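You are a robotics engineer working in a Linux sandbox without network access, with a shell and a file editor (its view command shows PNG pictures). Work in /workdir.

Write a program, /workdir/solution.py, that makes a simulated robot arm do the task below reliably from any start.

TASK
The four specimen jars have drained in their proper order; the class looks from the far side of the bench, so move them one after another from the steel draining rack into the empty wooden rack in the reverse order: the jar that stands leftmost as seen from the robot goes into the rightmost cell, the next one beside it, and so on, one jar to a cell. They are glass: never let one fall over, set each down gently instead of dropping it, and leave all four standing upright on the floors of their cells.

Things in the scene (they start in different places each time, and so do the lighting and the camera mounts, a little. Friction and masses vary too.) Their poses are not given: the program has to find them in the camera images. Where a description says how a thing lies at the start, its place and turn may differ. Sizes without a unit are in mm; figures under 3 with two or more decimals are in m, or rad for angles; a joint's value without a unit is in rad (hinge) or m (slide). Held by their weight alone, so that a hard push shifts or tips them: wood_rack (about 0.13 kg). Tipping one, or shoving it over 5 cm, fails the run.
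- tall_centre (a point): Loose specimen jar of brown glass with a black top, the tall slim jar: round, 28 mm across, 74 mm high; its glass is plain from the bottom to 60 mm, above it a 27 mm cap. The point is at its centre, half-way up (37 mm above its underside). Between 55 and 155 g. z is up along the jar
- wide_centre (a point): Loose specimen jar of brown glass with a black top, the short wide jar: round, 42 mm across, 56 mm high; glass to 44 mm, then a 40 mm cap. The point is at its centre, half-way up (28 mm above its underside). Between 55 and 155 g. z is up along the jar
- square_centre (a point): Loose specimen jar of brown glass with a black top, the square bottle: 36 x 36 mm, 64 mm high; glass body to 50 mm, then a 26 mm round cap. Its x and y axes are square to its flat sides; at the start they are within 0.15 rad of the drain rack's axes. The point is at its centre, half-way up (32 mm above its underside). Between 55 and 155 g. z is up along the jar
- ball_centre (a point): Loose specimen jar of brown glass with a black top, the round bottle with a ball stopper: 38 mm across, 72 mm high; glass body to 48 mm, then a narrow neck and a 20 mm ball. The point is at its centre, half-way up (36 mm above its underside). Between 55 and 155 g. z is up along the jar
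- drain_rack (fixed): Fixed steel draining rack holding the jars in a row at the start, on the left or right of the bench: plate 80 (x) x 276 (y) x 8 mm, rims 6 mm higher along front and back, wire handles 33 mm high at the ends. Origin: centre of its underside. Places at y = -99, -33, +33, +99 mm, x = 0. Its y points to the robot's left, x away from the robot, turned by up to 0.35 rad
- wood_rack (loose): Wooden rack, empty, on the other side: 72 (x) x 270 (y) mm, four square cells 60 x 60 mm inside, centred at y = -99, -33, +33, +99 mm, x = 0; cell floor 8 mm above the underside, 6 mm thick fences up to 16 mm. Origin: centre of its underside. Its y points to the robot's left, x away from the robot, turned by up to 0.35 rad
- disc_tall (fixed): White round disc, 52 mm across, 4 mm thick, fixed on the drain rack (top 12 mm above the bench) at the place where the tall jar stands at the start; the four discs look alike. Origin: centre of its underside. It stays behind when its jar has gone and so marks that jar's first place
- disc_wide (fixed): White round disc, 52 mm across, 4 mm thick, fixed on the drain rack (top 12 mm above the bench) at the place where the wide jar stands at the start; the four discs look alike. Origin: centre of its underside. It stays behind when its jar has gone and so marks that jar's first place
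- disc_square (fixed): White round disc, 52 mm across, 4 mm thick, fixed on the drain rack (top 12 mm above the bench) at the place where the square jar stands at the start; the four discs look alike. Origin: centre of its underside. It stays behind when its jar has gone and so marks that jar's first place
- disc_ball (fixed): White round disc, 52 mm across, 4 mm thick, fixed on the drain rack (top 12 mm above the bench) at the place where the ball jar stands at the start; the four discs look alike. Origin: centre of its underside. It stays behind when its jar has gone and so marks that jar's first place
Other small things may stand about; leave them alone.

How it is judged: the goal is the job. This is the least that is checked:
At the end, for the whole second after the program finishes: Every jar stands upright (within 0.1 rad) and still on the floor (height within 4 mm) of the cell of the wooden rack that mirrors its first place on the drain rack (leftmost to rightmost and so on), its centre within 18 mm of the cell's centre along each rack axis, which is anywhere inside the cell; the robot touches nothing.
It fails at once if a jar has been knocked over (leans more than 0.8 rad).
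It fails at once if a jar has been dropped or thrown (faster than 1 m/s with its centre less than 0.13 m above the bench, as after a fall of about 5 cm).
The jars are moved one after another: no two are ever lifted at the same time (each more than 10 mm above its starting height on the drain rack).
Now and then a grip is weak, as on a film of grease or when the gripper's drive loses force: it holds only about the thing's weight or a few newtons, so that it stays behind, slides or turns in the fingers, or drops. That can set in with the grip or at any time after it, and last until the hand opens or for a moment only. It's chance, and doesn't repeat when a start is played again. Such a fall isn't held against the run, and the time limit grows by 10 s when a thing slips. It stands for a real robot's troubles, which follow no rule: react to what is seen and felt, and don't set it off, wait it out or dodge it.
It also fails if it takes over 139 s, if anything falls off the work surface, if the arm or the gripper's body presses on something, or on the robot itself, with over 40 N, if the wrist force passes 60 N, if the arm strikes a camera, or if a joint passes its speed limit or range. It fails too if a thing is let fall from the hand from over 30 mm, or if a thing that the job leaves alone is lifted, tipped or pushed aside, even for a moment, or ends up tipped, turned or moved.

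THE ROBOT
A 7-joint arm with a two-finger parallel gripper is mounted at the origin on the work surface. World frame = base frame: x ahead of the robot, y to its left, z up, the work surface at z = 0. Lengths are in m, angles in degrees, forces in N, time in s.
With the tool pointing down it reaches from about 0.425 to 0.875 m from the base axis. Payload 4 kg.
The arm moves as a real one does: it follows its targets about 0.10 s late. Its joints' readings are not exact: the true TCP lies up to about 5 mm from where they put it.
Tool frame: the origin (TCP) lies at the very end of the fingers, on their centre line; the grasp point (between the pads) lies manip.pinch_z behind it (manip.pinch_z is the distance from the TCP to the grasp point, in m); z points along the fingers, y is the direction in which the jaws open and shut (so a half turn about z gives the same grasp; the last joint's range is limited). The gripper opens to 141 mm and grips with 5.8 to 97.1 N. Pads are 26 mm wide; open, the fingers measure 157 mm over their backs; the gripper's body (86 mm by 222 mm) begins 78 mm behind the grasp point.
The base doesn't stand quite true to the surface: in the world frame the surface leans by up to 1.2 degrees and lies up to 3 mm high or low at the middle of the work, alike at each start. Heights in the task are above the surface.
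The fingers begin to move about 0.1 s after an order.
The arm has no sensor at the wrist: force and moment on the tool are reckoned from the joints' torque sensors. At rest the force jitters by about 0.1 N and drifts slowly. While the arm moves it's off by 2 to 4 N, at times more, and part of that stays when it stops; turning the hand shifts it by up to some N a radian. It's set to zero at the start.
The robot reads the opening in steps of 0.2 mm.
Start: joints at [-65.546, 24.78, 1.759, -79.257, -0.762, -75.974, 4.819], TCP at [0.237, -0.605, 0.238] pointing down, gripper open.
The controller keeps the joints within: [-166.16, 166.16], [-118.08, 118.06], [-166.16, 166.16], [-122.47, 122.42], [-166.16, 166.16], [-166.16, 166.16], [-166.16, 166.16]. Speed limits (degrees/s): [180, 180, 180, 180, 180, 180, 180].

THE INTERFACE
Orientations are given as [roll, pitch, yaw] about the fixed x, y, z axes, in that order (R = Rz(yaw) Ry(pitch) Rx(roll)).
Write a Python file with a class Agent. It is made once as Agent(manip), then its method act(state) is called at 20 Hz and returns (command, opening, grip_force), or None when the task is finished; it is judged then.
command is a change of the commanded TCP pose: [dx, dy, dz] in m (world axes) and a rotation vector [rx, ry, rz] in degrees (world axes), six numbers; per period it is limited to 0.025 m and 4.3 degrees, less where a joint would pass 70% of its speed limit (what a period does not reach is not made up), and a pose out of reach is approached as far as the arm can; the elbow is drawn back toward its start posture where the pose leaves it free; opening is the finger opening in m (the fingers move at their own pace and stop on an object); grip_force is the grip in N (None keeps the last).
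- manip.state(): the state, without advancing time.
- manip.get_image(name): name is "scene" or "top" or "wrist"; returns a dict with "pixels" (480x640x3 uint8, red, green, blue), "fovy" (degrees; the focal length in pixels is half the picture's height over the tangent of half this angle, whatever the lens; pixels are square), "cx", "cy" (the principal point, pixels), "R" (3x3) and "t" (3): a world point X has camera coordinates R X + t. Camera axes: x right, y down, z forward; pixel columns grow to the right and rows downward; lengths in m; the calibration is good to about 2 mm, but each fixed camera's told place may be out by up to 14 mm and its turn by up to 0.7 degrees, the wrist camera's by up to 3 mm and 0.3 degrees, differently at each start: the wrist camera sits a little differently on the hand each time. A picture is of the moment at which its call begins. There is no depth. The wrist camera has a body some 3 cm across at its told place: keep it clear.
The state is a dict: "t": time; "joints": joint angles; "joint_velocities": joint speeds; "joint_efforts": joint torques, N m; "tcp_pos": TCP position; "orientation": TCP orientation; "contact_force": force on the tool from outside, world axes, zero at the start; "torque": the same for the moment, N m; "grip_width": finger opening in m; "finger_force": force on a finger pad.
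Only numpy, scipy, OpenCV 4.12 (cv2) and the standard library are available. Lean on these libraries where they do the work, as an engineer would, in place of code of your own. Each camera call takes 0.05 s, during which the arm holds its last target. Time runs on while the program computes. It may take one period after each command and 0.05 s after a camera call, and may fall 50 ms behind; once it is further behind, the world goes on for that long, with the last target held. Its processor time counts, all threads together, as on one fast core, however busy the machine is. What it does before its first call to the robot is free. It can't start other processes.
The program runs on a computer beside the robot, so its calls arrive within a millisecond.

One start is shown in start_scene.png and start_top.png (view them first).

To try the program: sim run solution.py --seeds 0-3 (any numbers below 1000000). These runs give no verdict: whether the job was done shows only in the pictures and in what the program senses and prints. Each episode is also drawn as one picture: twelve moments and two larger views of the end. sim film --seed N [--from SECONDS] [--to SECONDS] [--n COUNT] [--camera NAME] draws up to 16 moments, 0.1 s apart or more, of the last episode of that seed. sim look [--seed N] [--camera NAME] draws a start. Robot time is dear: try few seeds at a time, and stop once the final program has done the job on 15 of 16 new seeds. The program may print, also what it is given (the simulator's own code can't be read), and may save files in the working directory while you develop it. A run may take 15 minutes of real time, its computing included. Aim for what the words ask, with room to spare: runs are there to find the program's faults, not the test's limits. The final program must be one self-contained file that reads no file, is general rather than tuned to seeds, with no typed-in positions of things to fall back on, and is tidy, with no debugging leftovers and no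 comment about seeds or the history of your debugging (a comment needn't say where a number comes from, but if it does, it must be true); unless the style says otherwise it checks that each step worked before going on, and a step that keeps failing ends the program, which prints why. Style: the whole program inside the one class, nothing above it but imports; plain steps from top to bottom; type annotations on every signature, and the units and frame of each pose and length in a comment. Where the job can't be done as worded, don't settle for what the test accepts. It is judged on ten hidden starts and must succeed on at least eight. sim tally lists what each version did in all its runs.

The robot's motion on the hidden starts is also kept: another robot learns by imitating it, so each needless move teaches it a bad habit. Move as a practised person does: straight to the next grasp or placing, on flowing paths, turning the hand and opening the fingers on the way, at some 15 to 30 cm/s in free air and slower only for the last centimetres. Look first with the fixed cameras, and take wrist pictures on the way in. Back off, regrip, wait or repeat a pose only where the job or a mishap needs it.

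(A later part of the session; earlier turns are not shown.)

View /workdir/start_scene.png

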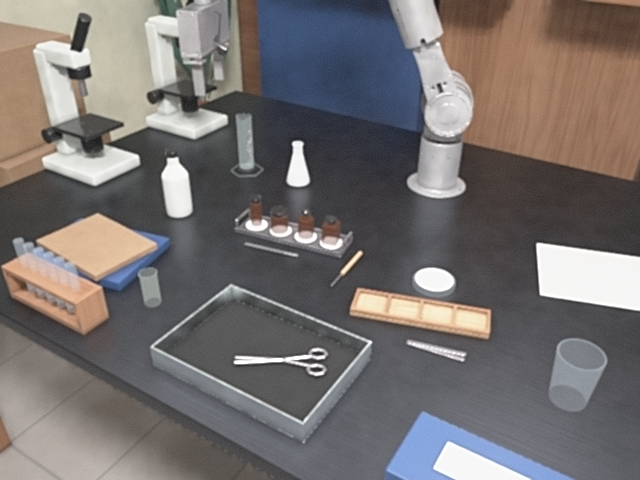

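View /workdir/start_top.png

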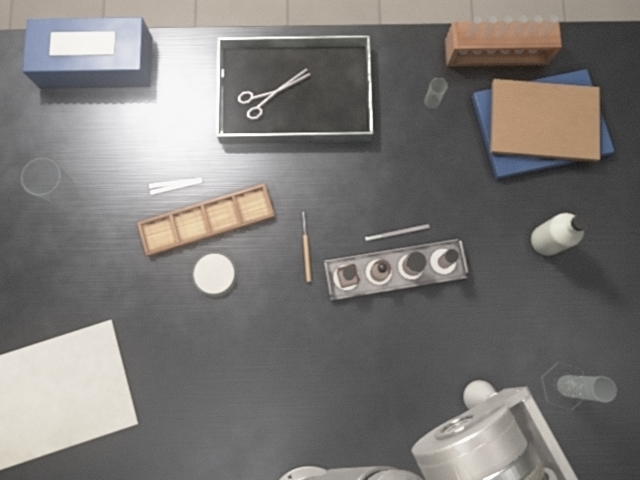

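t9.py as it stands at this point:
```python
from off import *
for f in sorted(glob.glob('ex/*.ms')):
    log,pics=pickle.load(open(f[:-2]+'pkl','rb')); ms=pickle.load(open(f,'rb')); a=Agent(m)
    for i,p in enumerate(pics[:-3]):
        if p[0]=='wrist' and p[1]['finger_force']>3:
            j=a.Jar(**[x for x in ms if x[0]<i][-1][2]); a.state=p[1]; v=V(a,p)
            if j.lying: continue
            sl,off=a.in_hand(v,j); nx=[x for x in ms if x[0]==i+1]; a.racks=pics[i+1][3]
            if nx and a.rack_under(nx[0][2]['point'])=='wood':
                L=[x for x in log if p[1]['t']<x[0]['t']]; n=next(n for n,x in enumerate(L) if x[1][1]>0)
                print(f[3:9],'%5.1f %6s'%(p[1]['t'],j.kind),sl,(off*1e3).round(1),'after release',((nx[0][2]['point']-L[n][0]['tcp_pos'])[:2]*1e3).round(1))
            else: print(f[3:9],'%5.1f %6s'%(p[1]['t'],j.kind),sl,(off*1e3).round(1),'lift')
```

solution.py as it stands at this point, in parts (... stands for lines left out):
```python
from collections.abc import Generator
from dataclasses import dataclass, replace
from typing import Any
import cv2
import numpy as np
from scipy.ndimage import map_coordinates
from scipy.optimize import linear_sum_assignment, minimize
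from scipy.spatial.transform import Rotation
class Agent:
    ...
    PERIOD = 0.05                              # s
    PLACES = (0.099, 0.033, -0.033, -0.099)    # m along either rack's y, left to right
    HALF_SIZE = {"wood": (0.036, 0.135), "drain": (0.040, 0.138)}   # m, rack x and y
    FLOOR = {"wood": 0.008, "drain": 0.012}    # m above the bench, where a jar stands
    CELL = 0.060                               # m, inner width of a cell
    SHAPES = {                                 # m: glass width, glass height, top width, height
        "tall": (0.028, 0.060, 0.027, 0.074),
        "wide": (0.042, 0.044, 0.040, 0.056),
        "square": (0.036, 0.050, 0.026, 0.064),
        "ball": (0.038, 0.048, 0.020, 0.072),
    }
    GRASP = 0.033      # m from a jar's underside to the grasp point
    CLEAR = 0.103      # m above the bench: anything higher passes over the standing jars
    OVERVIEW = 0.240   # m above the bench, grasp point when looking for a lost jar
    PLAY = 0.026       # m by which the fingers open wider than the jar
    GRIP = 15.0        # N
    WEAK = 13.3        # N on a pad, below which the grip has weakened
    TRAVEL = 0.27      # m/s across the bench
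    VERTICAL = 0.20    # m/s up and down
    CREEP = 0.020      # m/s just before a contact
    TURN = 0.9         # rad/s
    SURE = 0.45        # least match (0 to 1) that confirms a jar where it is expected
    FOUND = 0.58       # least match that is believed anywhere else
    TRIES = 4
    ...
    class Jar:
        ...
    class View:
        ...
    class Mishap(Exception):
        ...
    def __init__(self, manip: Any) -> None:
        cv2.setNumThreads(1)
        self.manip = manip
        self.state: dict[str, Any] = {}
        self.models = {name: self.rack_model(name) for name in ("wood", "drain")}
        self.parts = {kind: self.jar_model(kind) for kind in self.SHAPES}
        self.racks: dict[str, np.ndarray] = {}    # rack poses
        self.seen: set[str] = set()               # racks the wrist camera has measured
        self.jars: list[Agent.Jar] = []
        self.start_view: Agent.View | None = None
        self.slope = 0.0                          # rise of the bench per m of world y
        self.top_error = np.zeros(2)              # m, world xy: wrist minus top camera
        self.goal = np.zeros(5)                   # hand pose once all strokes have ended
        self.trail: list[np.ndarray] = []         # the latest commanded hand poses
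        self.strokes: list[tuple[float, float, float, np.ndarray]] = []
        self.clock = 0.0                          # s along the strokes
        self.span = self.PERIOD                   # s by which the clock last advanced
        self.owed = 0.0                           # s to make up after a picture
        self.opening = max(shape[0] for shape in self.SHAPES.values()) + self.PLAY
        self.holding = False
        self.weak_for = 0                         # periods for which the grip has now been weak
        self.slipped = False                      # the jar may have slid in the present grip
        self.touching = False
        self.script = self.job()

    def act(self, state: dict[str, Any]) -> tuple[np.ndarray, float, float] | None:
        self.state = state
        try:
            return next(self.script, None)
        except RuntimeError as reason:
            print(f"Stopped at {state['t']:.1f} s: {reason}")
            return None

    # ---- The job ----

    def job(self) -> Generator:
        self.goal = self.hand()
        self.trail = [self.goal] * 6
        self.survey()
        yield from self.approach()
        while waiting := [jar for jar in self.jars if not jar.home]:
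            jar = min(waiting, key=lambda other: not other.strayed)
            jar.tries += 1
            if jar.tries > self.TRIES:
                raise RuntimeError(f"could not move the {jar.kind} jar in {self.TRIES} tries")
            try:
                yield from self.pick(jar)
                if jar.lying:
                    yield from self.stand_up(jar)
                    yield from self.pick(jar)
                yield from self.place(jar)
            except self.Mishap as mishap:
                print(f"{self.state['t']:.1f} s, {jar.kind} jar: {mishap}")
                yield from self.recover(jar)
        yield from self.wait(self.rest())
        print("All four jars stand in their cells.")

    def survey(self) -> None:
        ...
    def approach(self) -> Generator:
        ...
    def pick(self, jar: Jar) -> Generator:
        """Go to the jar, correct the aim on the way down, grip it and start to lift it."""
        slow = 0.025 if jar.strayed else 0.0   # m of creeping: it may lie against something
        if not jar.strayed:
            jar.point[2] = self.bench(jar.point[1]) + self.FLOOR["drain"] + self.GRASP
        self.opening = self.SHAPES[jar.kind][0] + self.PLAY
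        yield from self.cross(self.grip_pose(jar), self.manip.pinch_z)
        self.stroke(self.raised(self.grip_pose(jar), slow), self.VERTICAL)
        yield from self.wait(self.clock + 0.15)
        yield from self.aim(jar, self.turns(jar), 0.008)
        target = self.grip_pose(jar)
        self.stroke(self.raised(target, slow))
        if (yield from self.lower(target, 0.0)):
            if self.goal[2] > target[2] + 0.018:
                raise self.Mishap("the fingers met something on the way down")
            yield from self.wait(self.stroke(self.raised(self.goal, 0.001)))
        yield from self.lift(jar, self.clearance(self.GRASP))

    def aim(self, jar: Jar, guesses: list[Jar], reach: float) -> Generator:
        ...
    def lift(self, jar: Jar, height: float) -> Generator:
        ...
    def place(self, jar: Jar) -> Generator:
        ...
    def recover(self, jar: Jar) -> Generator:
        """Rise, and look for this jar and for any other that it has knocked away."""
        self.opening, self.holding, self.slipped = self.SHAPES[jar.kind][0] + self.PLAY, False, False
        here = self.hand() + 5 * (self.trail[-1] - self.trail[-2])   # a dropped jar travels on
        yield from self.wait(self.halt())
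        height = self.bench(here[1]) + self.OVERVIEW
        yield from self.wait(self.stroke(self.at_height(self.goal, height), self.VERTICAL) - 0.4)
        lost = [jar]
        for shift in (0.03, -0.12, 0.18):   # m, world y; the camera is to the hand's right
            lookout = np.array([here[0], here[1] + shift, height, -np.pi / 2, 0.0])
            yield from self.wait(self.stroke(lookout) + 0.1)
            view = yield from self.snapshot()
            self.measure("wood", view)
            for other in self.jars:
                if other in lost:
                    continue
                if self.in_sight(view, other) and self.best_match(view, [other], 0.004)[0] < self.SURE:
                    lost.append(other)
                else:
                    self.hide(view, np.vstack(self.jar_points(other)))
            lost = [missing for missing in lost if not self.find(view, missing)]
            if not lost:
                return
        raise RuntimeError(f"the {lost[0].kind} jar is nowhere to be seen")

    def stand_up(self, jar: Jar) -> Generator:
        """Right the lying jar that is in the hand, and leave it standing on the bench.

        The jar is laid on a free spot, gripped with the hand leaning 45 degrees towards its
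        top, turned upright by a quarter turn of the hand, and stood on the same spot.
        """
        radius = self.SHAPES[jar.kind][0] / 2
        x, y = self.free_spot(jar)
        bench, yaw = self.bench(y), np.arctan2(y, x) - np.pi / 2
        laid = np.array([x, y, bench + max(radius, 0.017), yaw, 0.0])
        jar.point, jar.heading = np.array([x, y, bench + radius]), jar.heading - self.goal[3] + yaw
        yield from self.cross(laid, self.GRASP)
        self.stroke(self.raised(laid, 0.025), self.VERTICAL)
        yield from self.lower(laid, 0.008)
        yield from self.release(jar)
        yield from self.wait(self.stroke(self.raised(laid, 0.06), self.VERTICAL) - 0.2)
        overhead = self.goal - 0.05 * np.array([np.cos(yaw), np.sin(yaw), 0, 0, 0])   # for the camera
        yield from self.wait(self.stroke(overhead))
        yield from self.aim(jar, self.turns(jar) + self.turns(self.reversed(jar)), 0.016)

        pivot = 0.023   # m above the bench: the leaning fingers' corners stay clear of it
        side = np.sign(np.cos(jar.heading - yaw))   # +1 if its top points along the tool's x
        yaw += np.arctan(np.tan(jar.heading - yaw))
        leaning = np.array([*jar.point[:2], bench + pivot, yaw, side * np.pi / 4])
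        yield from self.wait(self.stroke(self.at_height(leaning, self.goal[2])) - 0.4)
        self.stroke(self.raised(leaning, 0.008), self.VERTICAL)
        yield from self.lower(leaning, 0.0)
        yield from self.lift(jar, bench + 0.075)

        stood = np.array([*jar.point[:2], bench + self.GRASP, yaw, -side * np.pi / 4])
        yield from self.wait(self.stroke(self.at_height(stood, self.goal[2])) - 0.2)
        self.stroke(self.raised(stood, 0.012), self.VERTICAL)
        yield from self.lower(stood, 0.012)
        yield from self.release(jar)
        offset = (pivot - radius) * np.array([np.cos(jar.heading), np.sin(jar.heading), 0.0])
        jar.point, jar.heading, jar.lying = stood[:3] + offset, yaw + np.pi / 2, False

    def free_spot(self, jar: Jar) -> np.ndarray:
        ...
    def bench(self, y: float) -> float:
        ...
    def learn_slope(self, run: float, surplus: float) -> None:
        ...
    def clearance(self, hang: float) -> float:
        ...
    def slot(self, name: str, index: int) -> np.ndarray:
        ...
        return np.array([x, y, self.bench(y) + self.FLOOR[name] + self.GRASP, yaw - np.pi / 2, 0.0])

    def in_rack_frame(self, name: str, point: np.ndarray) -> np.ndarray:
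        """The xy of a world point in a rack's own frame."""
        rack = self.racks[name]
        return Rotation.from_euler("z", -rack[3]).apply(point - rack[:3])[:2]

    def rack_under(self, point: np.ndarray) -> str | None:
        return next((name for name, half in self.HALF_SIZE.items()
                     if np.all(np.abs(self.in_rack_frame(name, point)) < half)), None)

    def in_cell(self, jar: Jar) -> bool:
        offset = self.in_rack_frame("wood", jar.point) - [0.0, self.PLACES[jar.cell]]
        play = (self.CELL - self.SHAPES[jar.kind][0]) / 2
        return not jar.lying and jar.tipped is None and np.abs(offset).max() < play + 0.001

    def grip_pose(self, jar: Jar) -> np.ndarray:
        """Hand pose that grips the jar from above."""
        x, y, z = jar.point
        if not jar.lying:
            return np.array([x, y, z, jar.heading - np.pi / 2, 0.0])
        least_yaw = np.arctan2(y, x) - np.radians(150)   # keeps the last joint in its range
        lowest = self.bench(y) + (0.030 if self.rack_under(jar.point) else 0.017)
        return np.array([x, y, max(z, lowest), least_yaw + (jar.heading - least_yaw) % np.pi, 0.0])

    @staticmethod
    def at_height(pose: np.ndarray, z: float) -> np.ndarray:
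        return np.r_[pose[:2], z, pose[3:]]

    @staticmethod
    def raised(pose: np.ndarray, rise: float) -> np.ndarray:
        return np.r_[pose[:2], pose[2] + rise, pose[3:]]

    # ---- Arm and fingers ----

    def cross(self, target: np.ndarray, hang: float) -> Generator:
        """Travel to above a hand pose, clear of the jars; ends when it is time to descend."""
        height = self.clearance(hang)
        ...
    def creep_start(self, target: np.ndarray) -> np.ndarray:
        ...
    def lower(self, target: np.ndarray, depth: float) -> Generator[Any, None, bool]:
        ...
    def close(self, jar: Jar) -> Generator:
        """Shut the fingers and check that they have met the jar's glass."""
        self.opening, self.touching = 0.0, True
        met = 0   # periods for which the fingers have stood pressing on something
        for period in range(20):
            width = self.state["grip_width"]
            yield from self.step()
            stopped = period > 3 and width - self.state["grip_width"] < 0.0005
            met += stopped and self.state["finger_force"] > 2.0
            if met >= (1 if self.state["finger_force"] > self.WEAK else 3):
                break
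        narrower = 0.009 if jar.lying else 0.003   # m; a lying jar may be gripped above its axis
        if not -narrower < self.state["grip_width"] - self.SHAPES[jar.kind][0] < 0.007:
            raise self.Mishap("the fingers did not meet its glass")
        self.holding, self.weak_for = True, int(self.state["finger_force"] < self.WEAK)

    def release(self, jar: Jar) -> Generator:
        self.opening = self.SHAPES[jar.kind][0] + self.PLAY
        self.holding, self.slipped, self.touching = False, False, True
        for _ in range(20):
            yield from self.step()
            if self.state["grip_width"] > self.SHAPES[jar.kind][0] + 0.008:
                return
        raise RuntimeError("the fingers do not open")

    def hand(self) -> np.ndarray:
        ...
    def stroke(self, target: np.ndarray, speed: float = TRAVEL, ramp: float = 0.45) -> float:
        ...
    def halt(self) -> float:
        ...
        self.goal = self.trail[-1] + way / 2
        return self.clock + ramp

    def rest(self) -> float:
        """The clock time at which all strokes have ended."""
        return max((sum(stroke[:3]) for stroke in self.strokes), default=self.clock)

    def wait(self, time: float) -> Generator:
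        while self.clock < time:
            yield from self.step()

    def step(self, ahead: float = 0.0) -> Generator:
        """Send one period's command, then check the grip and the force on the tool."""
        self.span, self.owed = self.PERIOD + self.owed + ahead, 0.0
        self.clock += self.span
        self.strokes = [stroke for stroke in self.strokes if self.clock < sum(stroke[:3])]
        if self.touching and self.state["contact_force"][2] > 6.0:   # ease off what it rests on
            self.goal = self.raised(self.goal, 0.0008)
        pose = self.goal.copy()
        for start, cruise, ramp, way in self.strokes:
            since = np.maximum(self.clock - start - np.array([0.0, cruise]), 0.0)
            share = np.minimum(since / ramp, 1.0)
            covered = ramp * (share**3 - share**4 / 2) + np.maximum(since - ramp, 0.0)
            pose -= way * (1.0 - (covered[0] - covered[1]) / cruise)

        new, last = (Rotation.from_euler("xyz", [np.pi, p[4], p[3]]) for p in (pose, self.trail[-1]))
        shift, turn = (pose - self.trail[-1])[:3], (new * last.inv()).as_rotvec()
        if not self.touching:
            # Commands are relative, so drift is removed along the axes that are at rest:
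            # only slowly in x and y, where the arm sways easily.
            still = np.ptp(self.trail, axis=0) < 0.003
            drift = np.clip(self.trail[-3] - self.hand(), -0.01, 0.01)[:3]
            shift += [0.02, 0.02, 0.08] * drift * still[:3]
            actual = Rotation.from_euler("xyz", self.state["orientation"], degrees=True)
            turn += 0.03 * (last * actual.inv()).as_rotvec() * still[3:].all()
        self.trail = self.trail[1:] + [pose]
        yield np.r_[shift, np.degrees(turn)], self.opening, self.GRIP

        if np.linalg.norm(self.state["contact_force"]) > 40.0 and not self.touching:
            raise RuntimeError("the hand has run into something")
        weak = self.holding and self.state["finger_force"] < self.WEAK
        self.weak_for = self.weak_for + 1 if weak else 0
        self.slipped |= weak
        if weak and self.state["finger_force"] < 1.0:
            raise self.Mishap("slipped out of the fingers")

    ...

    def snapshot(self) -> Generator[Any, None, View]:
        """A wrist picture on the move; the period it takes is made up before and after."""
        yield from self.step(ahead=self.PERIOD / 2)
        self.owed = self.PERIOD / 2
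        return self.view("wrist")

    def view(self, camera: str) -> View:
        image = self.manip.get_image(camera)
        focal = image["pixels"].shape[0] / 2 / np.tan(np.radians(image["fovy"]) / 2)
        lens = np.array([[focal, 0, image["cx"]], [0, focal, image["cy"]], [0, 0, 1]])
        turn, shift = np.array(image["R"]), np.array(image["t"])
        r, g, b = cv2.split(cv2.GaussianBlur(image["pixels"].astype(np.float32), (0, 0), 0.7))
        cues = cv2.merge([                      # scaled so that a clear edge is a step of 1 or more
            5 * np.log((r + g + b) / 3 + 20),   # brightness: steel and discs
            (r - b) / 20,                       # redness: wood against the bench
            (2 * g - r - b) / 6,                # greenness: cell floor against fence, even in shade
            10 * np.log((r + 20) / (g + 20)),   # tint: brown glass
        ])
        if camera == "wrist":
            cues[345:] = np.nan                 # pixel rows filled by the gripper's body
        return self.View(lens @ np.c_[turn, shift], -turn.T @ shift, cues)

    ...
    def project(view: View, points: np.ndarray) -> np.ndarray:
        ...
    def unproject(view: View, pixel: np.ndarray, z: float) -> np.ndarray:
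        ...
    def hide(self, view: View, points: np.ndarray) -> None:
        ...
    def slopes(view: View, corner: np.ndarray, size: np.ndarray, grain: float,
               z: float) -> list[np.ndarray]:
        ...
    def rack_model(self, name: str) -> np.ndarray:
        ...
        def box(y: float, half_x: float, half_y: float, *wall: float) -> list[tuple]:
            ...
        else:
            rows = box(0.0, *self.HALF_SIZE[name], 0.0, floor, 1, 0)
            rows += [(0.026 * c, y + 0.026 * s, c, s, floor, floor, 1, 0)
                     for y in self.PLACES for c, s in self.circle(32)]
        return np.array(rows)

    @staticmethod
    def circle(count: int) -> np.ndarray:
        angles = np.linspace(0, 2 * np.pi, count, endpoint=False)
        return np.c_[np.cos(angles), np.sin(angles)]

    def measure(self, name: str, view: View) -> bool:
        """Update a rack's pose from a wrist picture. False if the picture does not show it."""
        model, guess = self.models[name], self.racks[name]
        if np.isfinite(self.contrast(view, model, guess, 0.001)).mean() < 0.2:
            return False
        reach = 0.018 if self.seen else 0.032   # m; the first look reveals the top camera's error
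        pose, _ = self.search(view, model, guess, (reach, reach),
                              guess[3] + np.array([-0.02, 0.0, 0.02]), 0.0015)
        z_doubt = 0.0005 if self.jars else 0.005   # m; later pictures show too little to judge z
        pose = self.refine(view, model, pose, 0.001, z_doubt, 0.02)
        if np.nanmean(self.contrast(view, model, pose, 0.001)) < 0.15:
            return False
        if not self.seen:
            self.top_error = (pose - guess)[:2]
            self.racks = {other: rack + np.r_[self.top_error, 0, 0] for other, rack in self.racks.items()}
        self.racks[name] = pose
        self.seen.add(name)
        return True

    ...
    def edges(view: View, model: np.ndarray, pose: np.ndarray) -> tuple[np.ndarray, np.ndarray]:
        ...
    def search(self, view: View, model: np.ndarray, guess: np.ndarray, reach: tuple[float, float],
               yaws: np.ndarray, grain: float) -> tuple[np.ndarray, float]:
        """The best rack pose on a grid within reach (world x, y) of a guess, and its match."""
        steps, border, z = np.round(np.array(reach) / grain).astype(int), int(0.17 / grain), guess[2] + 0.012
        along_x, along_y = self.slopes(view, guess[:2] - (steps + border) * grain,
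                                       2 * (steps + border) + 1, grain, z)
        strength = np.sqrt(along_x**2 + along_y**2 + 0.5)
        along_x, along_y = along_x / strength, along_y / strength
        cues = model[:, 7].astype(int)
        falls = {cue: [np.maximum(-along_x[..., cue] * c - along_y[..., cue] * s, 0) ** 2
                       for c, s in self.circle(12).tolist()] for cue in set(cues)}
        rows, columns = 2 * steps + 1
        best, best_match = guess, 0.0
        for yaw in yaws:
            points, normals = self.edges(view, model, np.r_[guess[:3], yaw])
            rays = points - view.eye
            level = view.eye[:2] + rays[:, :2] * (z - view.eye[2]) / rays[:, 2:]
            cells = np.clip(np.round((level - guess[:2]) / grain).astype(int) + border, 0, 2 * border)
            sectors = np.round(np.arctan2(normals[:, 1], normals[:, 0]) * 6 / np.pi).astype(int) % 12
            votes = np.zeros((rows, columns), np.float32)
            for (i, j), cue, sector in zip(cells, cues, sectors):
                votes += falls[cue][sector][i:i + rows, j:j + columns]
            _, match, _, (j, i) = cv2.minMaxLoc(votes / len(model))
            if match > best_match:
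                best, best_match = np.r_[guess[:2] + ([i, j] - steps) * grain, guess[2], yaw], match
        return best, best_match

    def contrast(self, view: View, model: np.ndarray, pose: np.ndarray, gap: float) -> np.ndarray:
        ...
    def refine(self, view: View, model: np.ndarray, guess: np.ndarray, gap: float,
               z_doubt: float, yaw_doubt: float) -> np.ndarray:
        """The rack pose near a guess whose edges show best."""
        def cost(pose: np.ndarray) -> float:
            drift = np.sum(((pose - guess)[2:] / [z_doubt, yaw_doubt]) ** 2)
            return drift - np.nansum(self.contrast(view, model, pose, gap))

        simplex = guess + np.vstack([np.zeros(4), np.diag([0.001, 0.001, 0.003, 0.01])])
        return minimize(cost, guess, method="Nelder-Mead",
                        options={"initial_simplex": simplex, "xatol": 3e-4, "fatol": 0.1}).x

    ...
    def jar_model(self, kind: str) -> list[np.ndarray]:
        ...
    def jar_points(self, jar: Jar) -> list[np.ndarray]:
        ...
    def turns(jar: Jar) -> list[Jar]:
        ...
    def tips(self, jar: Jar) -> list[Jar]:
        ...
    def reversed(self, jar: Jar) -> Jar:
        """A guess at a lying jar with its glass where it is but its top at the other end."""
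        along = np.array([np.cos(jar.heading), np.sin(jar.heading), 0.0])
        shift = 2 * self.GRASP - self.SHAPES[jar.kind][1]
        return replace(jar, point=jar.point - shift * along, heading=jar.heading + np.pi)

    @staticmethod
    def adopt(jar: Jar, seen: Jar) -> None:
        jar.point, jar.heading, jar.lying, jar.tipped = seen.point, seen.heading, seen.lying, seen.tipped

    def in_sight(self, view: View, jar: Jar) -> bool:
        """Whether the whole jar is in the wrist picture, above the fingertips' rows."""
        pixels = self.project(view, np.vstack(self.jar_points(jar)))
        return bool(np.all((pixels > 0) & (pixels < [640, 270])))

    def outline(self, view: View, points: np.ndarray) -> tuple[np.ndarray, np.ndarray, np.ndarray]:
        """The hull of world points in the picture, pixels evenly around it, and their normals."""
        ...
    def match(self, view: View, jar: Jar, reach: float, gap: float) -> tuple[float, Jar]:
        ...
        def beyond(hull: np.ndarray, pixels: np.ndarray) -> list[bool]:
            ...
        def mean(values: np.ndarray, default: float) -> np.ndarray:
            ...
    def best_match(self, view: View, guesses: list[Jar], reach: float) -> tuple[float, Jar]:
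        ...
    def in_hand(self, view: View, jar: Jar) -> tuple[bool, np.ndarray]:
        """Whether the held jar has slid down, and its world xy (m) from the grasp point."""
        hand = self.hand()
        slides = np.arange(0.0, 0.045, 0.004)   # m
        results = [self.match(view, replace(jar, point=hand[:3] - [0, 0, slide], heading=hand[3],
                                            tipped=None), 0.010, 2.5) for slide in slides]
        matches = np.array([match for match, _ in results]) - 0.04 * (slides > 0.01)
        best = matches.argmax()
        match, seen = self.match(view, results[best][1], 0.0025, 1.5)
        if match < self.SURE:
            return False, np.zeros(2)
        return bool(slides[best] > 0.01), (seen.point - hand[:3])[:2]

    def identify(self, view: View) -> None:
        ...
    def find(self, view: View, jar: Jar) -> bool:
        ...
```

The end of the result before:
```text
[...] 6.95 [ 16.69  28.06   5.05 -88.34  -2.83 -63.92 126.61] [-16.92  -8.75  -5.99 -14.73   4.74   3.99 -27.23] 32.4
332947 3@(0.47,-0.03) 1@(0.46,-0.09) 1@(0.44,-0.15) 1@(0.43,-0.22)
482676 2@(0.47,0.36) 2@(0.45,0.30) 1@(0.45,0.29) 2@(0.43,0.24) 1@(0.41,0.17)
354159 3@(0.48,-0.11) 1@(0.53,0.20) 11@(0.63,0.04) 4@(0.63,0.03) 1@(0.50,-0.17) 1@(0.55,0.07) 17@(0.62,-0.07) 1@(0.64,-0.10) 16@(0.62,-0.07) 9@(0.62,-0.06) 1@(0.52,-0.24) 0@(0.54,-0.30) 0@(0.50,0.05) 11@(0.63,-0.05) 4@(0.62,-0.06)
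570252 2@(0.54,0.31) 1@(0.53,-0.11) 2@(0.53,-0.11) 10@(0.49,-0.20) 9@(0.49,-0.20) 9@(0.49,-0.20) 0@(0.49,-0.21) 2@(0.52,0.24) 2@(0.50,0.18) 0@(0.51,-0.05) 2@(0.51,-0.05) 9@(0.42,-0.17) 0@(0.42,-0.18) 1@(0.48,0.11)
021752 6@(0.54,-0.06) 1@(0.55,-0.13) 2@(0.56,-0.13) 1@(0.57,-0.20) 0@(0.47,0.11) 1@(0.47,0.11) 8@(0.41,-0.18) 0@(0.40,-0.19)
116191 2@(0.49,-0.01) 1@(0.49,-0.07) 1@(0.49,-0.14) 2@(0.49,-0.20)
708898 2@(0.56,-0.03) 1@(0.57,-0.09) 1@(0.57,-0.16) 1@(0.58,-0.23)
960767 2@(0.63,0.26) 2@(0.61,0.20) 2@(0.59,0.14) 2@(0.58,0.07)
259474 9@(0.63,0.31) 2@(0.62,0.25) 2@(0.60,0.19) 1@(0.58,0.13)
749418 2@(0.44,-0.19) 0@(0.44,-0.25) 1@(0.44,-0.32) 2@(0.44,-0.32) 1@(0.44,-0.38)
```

```bash
cd /workdir && cat > t10.py <<'E'
import pickle,numpy as np,glob,os
for f in sorted(glob.glob('/workdir/ex/*.pkl'),key=os.path.getmtime):
    log,pics=pickle.load(open(f,'rb'))
    if len(log[0])<3: continue
    P=np.array([l[2] for l in log]); s=0; out=[]
    for i in range(6,len(log)-1):
        tr=P[i-6:i]; still=np.ptp(tr,axis=0)<0.003
        d=np.clip(tr[-3][:2]-log[i][0]['tcp_pos'][:2],-.01,.01)*still[:2]
        s=max(.96*s,np.abs(d).max())
        if log[i][1][1]==0 and log[i-1][1][1]>0 and abs(P[i][4])<.1: out.append('%.1f'%(s*1e3))
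    print(f[-10:-4],*out)
E
python3 t10.py; sed -i 's/np.arange(0.0, 0.045, 0.004)/np.arange(-0.004, 0.045, 0.004)/' solution.py; cat off.py | head -20; python3 t9.py 2>/dev/null | grep -v lift > o2.txt;  sed -i 's/np.arange(-0.004, 0.045, 0.004)/np.arange(0.0, 0.045, 0.004)/' solution.py; python3 t9.py 2>/dev/null| grep -v lift > o1.txt; paste o1.txt <(cut -c20-40 o2.txt)
```

```text
332947 2.4 2.5 2.6 2.2
482676 3.3 3.5 1.4 1.6 1.9
354159 2.7 1.1 6.6 1.7 0.5 0.5 9.2 2.2 2.3 0.6 6.6
570252 3.0 0.8 1.6 3.1 2.2 0.8 1.4 2.1
021752 5.1 2.3 2.0 2.8 0.7 1.4
116191 4.7 1.2 0.7 1.4
708898 4.6 1.5 2.4 2.8
960767 4.0 3.8 2.9 3.3
259474 6.4 4.6 3.5 3.1
749418 1.9 1.6 1.6 1.1 1.5
import pickle,glob,numpy as np,cv2,time
from dataclasses import replace
from solution import Agent
np.set_printoptions(precision=4,suppress=True,linewidth=200)
class M:
    pinch_z=.0115
    def get_image(s,n): return s.c
m=M()
def V(a,p): m.c=p[2]; return a.view(p[0])
def draw(a,v,im,j,txt):
    for part,c in zip(a.jar_points(j),((0,255,0),(0,255,255))):
        cv2.polylines(im,[(a.outline(v,part)[0]*16).astype(np.int32)],True,c,1,cv2.LINE_AA,4)
    q=a.project(v,j.point); cv2.putText(im,txt,(int(q[0])+25,int(q[1])),0,.45,(255,255,0))
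def sheet(t,n,f='a.png'):
    t=t+[t[0]*0]*(-len(t)%n); cv2.imwrite(f,np.vstack([np.hstack(t[i:i+n]) for i in range(0,len(t),n)])[...,::-1])
021752   6.0   wide False [-2.4  0.9] after release [-1.6 -1.8]	 False [-2.4  0.9] af
021752  14.1   ball False [-2.4  0.9] after release [-1.4 -0.4]	 False [-2.4  0.9] af
021752  46.1 square False [0. 0.] after release [-7.  -3.2]	 False [0. 0.] after 
116191   5.9   ball False [-0.3 -0.7] after release [ 0.3 -1.9]	 False [-0.3 -0.7] af
116191  11.9   wide False [-0.9 -0.3] after release [-0.3 -1.1]	 False [-0.9 -0.3] af
116191  18.9   tall False [-0.7  0.3] after release [-0.7  0.3]	 False [-0.3 -0.7] af
116191  26.6 square False [-0.9 -0.3] after release [-0.1 -1.1]	 False [-0.9 -0.3] af
259474   8.9   wide False [ 1.  11.4] after release [0.7 8.9]	 False [ 1.  11.4] af
259474  17.1   tall False [-1.   2.9] after release [-0.7 -0.1]	 False [-1.1 -0.3] af
259474  24.4 square False [-0.7  1.8] after release [-0.8  1.1]	 False [-0.7  1.8] af
259474  30.9   ball False [-1.   0.2] after release [-1.5  0.2]	 False [-1.   0.2] af
332947   5.7   ball False [0.1 2.2] after release [0.1 0.9]	 False [0.1 2.2] afte
332947  11.5 square False [-0.2  1.2] after release [-0.1 -1. ]	 False [0. 0.] after 
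332947  18.2   wide False [-0.1  1.7] after release [-0.  -1.6]	 False [-0.5  0.1] af
332947  26.1   tall False [-0.4  0.6] after release [-0.7 -2.1]	 False [-0.6 -0.4] af
354159  23.5 square False [  1.2 -10.1] after release [ 1.3 -3.2]	 False [  1.2 -10.1] 
354159  64.4   ball False [0. 0.] after release [0.4 4.2]	 False [0. 0.] after 
354159  72.0   tall False [1.  0.5] after release [ 1.3 -3.4]	 False [1.  0.5] afte
354159  99.9   wide False [ 1.2 -4.9] after release [ 1.1 -5.3]	 False [ 1.2 -4.9] af
482676   9.1   wide False [-1.   2.4] after release [-1.2  2.2]	 False [-1.   2.4] af
482676  20.4 square False [-1.4  2.6] after release [-0.9  1.2]	 False [-1.4  2.6] af
482676  28.4   tall False [-1.2  1.4] after release [-1.3 -0.8]	 False [-1.7 -0.7] af
482676  35.8   ball False [-2.1 -0. ] after release [-1.2 -1.5]	 False [-2.1 -0. ] af
570252  27.5   tall False [-0.4  0.6] after release [-0.9 -0.5]	 False [-0.7 -0.9] af
570252  35.6   wide False [-1.   0.3] after release [-1.3 -0.7]	 False [-1.   0.3] af
570252  64.4 square False [-0.5  2.3] after release [-0.1  0.5]	 False [-0.5  2.3] af
570252  71.3   ball False [-0.7 -0.9] after release [-0.8 -1.1]	 False [-0.7 -0.9] af
708898   6.6 square False [-1.6  2.4] after release [-0.1 -1.3]	 False [-1.6  2.4] af
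708898  14.3   tall False [-2.3  2.7] after release [-0. -2.]	 False [-2.3  2.7] af
708898  22.1   wide False [-2.2  2.2] after release [-1.  -0.4]	 False [-2.2  2.2] af
708898  30.7   ball False [-2.4  3.2] after release [-0.7  0.3]	 False [-2.4  3.2] af
749418   5.8   tall False [2.5 1.5] after release [ 1.4 -1.3]	 False [ 1.8 -1.1] af
749418  13.2   wide False [2.2 2.1] after release [ 1.7 -0.9]	 False [2.2 2.1] afte
749418  23.9   ball False [2.5 1.5] after release [ 1.6 -0.9]	 False [2.5 1.5] afte
749418  33.5 square False [ 1.9 -0.5] after release [ 1.5 -1.2]	 False [ 1.9 -0.5] af
960767   8.8   ball False [0.7 7. ] after release [0.2 3.9]	 False [0.7 7. ] afte
960767  17.1   wide False [-0.6  1.8] after release [-1.4  1. ]	 False [-0.5  0.1] af
960767  24.5 square False [-0.8  0.8] after release [-1.1  0.8]	 False [-0.6 -0.4] af
960767  30.9   tall False [-0.   3.9] after release [-1.5  0.7]	 False [-0.   3.9] af
```

```bash
cd /workdir && python3 - <<'E'
s=open('solution.py').read()
def rep(a,b):
    global s
    assert s.count(a)==1,(s.count(a),a)
    s=s.replace(a,b)
rep("slides = np.arange(0.0, 0.045, 0.004)   # m","slides = np.arange(-0.004, 0.045, 0.004)   # m downwards")
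rep("""        self.holding = False
        self.weak_for""","""        self.sway = 0.0                           # m, fading peak of the hand's sideways error
        self.holding = False
        self.weak_for""")
rep("""        self.touching = False
        self.script""","""        self.touching = False                     # the fingers or their jar rest on something
        self.script""")
rep("""        self.opening, self.touching = 0.0, True
""","""        deadline = self.clock + 1.5
        while self.sway > 0.005 and self.clock < deadline:   # or they would catch it off centre
            yield from self.step()
        self.opening, self.touching = 0.0, True
""")
rep("""        new, last = (Rotation.from_euler("xyz", [np.pi, p[4], p[3]]) for p in (pose, self.trail[-1]))
        shift, turn = (pose - self.trail[-1])[:3], (new * last.inv()).as_rotvec()
        if not self.touching:
            # Commands are relative, so drift is removed along the axes that are at rest:
            # only slowly in x and y, where the arm sways easily.
            still = np.ptp(self.trail, axis=0) < 0.003
            drift = np.clip(self.trail[-3] - self.hand(), -0.01, 0.01)[:3]
            shift += [0.02, 0.02, 0.08] * drift * still[:3]
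""","""        new, last = (Rotation.from_euler("xyz", [np.pi, lean, yaw])
                     for *_, yaw, lean in (pose, self.trail[-1]))
        shift, turn = (pose - self.trail[-1])[:3], (new * last.inv()).as_rotvec()
        still = np.ptp(self.trail, axis=0) < 0.003
        drift = (np.clip(self.trail[-3] - self.hand(), -0.01, 0.01) * still)[:3]
        self.sway = max(0.96 * self.sway, np.abs(drift[:2]).max())
        if not self.touching:
            # Commands are relative, so drift is removed along the axes that are at rest:
            # only slowly in x and y, where the arm sways easily.
            shift += [0.02, 0.02, 0.08] * drift
""")
rep("""    def act(self, state: dict[str, Any]) -> tuple[np.ndarray, float, float] | None:
""","""    def act(self, state: dict[str, Any]) -> tuple[np.ndarray, float, float] | None:
        \"\"\"One period: TCP shift (m) and turn (degrees) in world axes, opening (m), grip (N).\"\"\"
""")
rep("""    def job(self) -> Generator:
""","""    def job(self) -> Generator:
        \"\"\"Look, then move the jars from left to right; one that has strayed comes first.\"\"\"
""")
rep("""        self.opening, self.holding, self.slipped = self.SHAPES[jar.kind][0] + self.PLAY, False, False
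""","""        self.opening = self.SHAPES[jar.kind][0] + self.PLAY
        self.holding, self.slipped = False, False
""")
rep("""                if self.in_sight(view, other) and self.best_match(view, [other], 0.004)[0] < self.SURE:
""","""                if (self.in_sight(view, other)
                        and self.best_match(view, [other], 0.004)[0] < self.SURE):
""")
rep("""        overhead = self.goal - 0.05 * np.array([np.cos(yaw), np.sin(yaw), 0, 0, 0])   # for the camera
        yield from self.wait(self.stroke(overhead))
""","""        camera_above = self.goal - 0.05 * np.array([np.cos(yaw), np.sin(yaw), 0, 0, 0])
        yield from self.wait(self.stroke(camera_above))
""")
rep("""    def rack_under(self, point: np.ndarray) -> str | None:
""","""    def rack_under(self, point: np.ndarray) -> str | None:
        \"\"\"The name of the rack below a world point, if any.\"\"\"
""")
rep("""    def in_cell(self, jar: Jar) -> bool:
""","""    def in_cell(self, jar: Jar) -> bool:
        \"\"\"Whether the jar stands upright between the fences of its own cell.\"\"\"
""")
rep("""    def at_height(pose: np.ndarray, z: float) -> np.ndarray:
""","""    def at_height(pose: np.ndarray, z: float) -> np.ndarray:
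        \"\"\"A hand pose moved to world height z (m).\"\"\"
""")
rep("""    def raised(pose: np.ndarray, rise: float) -> np.ndarray:
""","""    def raised(pose: np.ndarray, rise: float) -> np.ndarray:
        \"\"\"A hand pose moved up by rise m.\"\"\"
""")
rep("""    def release(self, jar: Jar) -> Generator:
""","""    def release(self, jar: Jar) -> Generator:
        \"\"\"Open the fingers and check that they have left the jar.\"\"\"
""")
rep("""    def wait(self, time: float) -> Generator:
""","""    def wait(self, time: float) -> Generator:
        \"\"\"Follow the strokes until a clock time (s).\"\"\"
""")
rep("""    def view(self, camera: str) -> View:
""","""    def view(self, camera: str) -> View:
        \"\"\"Take a picture and work out its cues.\"\"\"
""")
rep("""    def circle(count: int) -> np.ndarray:
""","""    def circle(count: int) -> np.ndarray:
        \"\"\"Unit vectors evenly around a circle.\"\"\"
""")
rep("""    def adopt(jar: Jar, seen: Jar) -> None:
        jar.point, jar.heading, jar.lying, jar.tipped = seen.point, seen.heading, seen.lying, seen.tipped
""","""    def adopt(jar: Jar, seen: Jar) -> None:
        \"\"\"Give a jar the world pose in which it was seen.\"\"\"
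        jar.point, jar.heading = seen.point, seen.heading
        jar.lying, jar.tipped = seen.lying, seen.tipped
""")
rep("""            self.racks = {other: rack + np.r_[self.top_error, 0, 0] for other, rack in self.racks.items()}
""","""            for rack in self.racks.values():
                rack[:2] += self.top_error
""")
rep("""        \"\"\"The best rack pose on a grid within reach (world x, y) of a guess, and its match.\"\"\"
        steps, border, z = np.round(np.array(reach) / grain).astype(int), int(0.17 / grain), guess[2] + 0.012
""","""        \"\"\"The best rack pose on a grid of grain m within reach (m, world x and y) of a guess.

        Also returns its match, from 0 to 1.
        \"\"\"
        steps, border = np.round(np.array(reach) / grain).astype(int), int(0.17 / grain)
        z = guess[2] + 0.012   # world height of the map, amid the rack's edges
""")
rep("""            cells = np.clip(np.round((level - guess[:2]) / grain).astype(int) + border, 0, 2 * border)
            sectors = np.round(np.arctan2(normals[:, 1], normals[:, 0]) * 6 / np.pi).astype(int) % 12
""","""            cells = np.round((level - guess[:2]) / grain).astype(int).clip(-border, border) + border
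            sectors = np.round(np.arctan2(*normals.T[1::-1]) * 6 / np.pi).astype(int) % 12
""".replace("""            sectors = np.round(np.arctan2(*normals.T[1::-1]) * 6 / np.pi).astype(int) % 12
""","""            bearings = np.arctan2(normals[:, 1], normals[:, 0])
            sectors = np.round(bearings * 6 / np.pi).astype(int) % 12
"""))
rep('''"""The rack pose near a guess whose edges show best."""''','''"""The rack pose near a guess whose edges show best; the doubts are in m and rad."""''')
rep("self.opening = max(shape[0] for shape in self.SHAPES.values()) + self.PLAY","self.opening = self.SHAPES[\"wide\"][0] + self.PLAY   # m between the fingers")
open('solution.py','w').write(s)
E
awk 'length>100{print FILENAME": "NR": "length": "$0}' solution.py; python3 -c "
import ast
t=ast.parse(open('solution.py').read())
for n in ast.walk(t):
    if isinstance(n,ast.FunctionDef):
        if n.returns is None or any(a.annotation is None and a.arg!='self' for a in n.args.args): print('ann',n.name)
        if not ast.get_docstring(n): print('doc',n.name)
"; wc -l solution.py
```

```text
solution.py: 226: 101:         early = self.goal[2] - target[2]   # m above the height at which it should have met the floor
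doc __init__
doc box
doc cost
doc beyond
doc mean
870 solution.py
```

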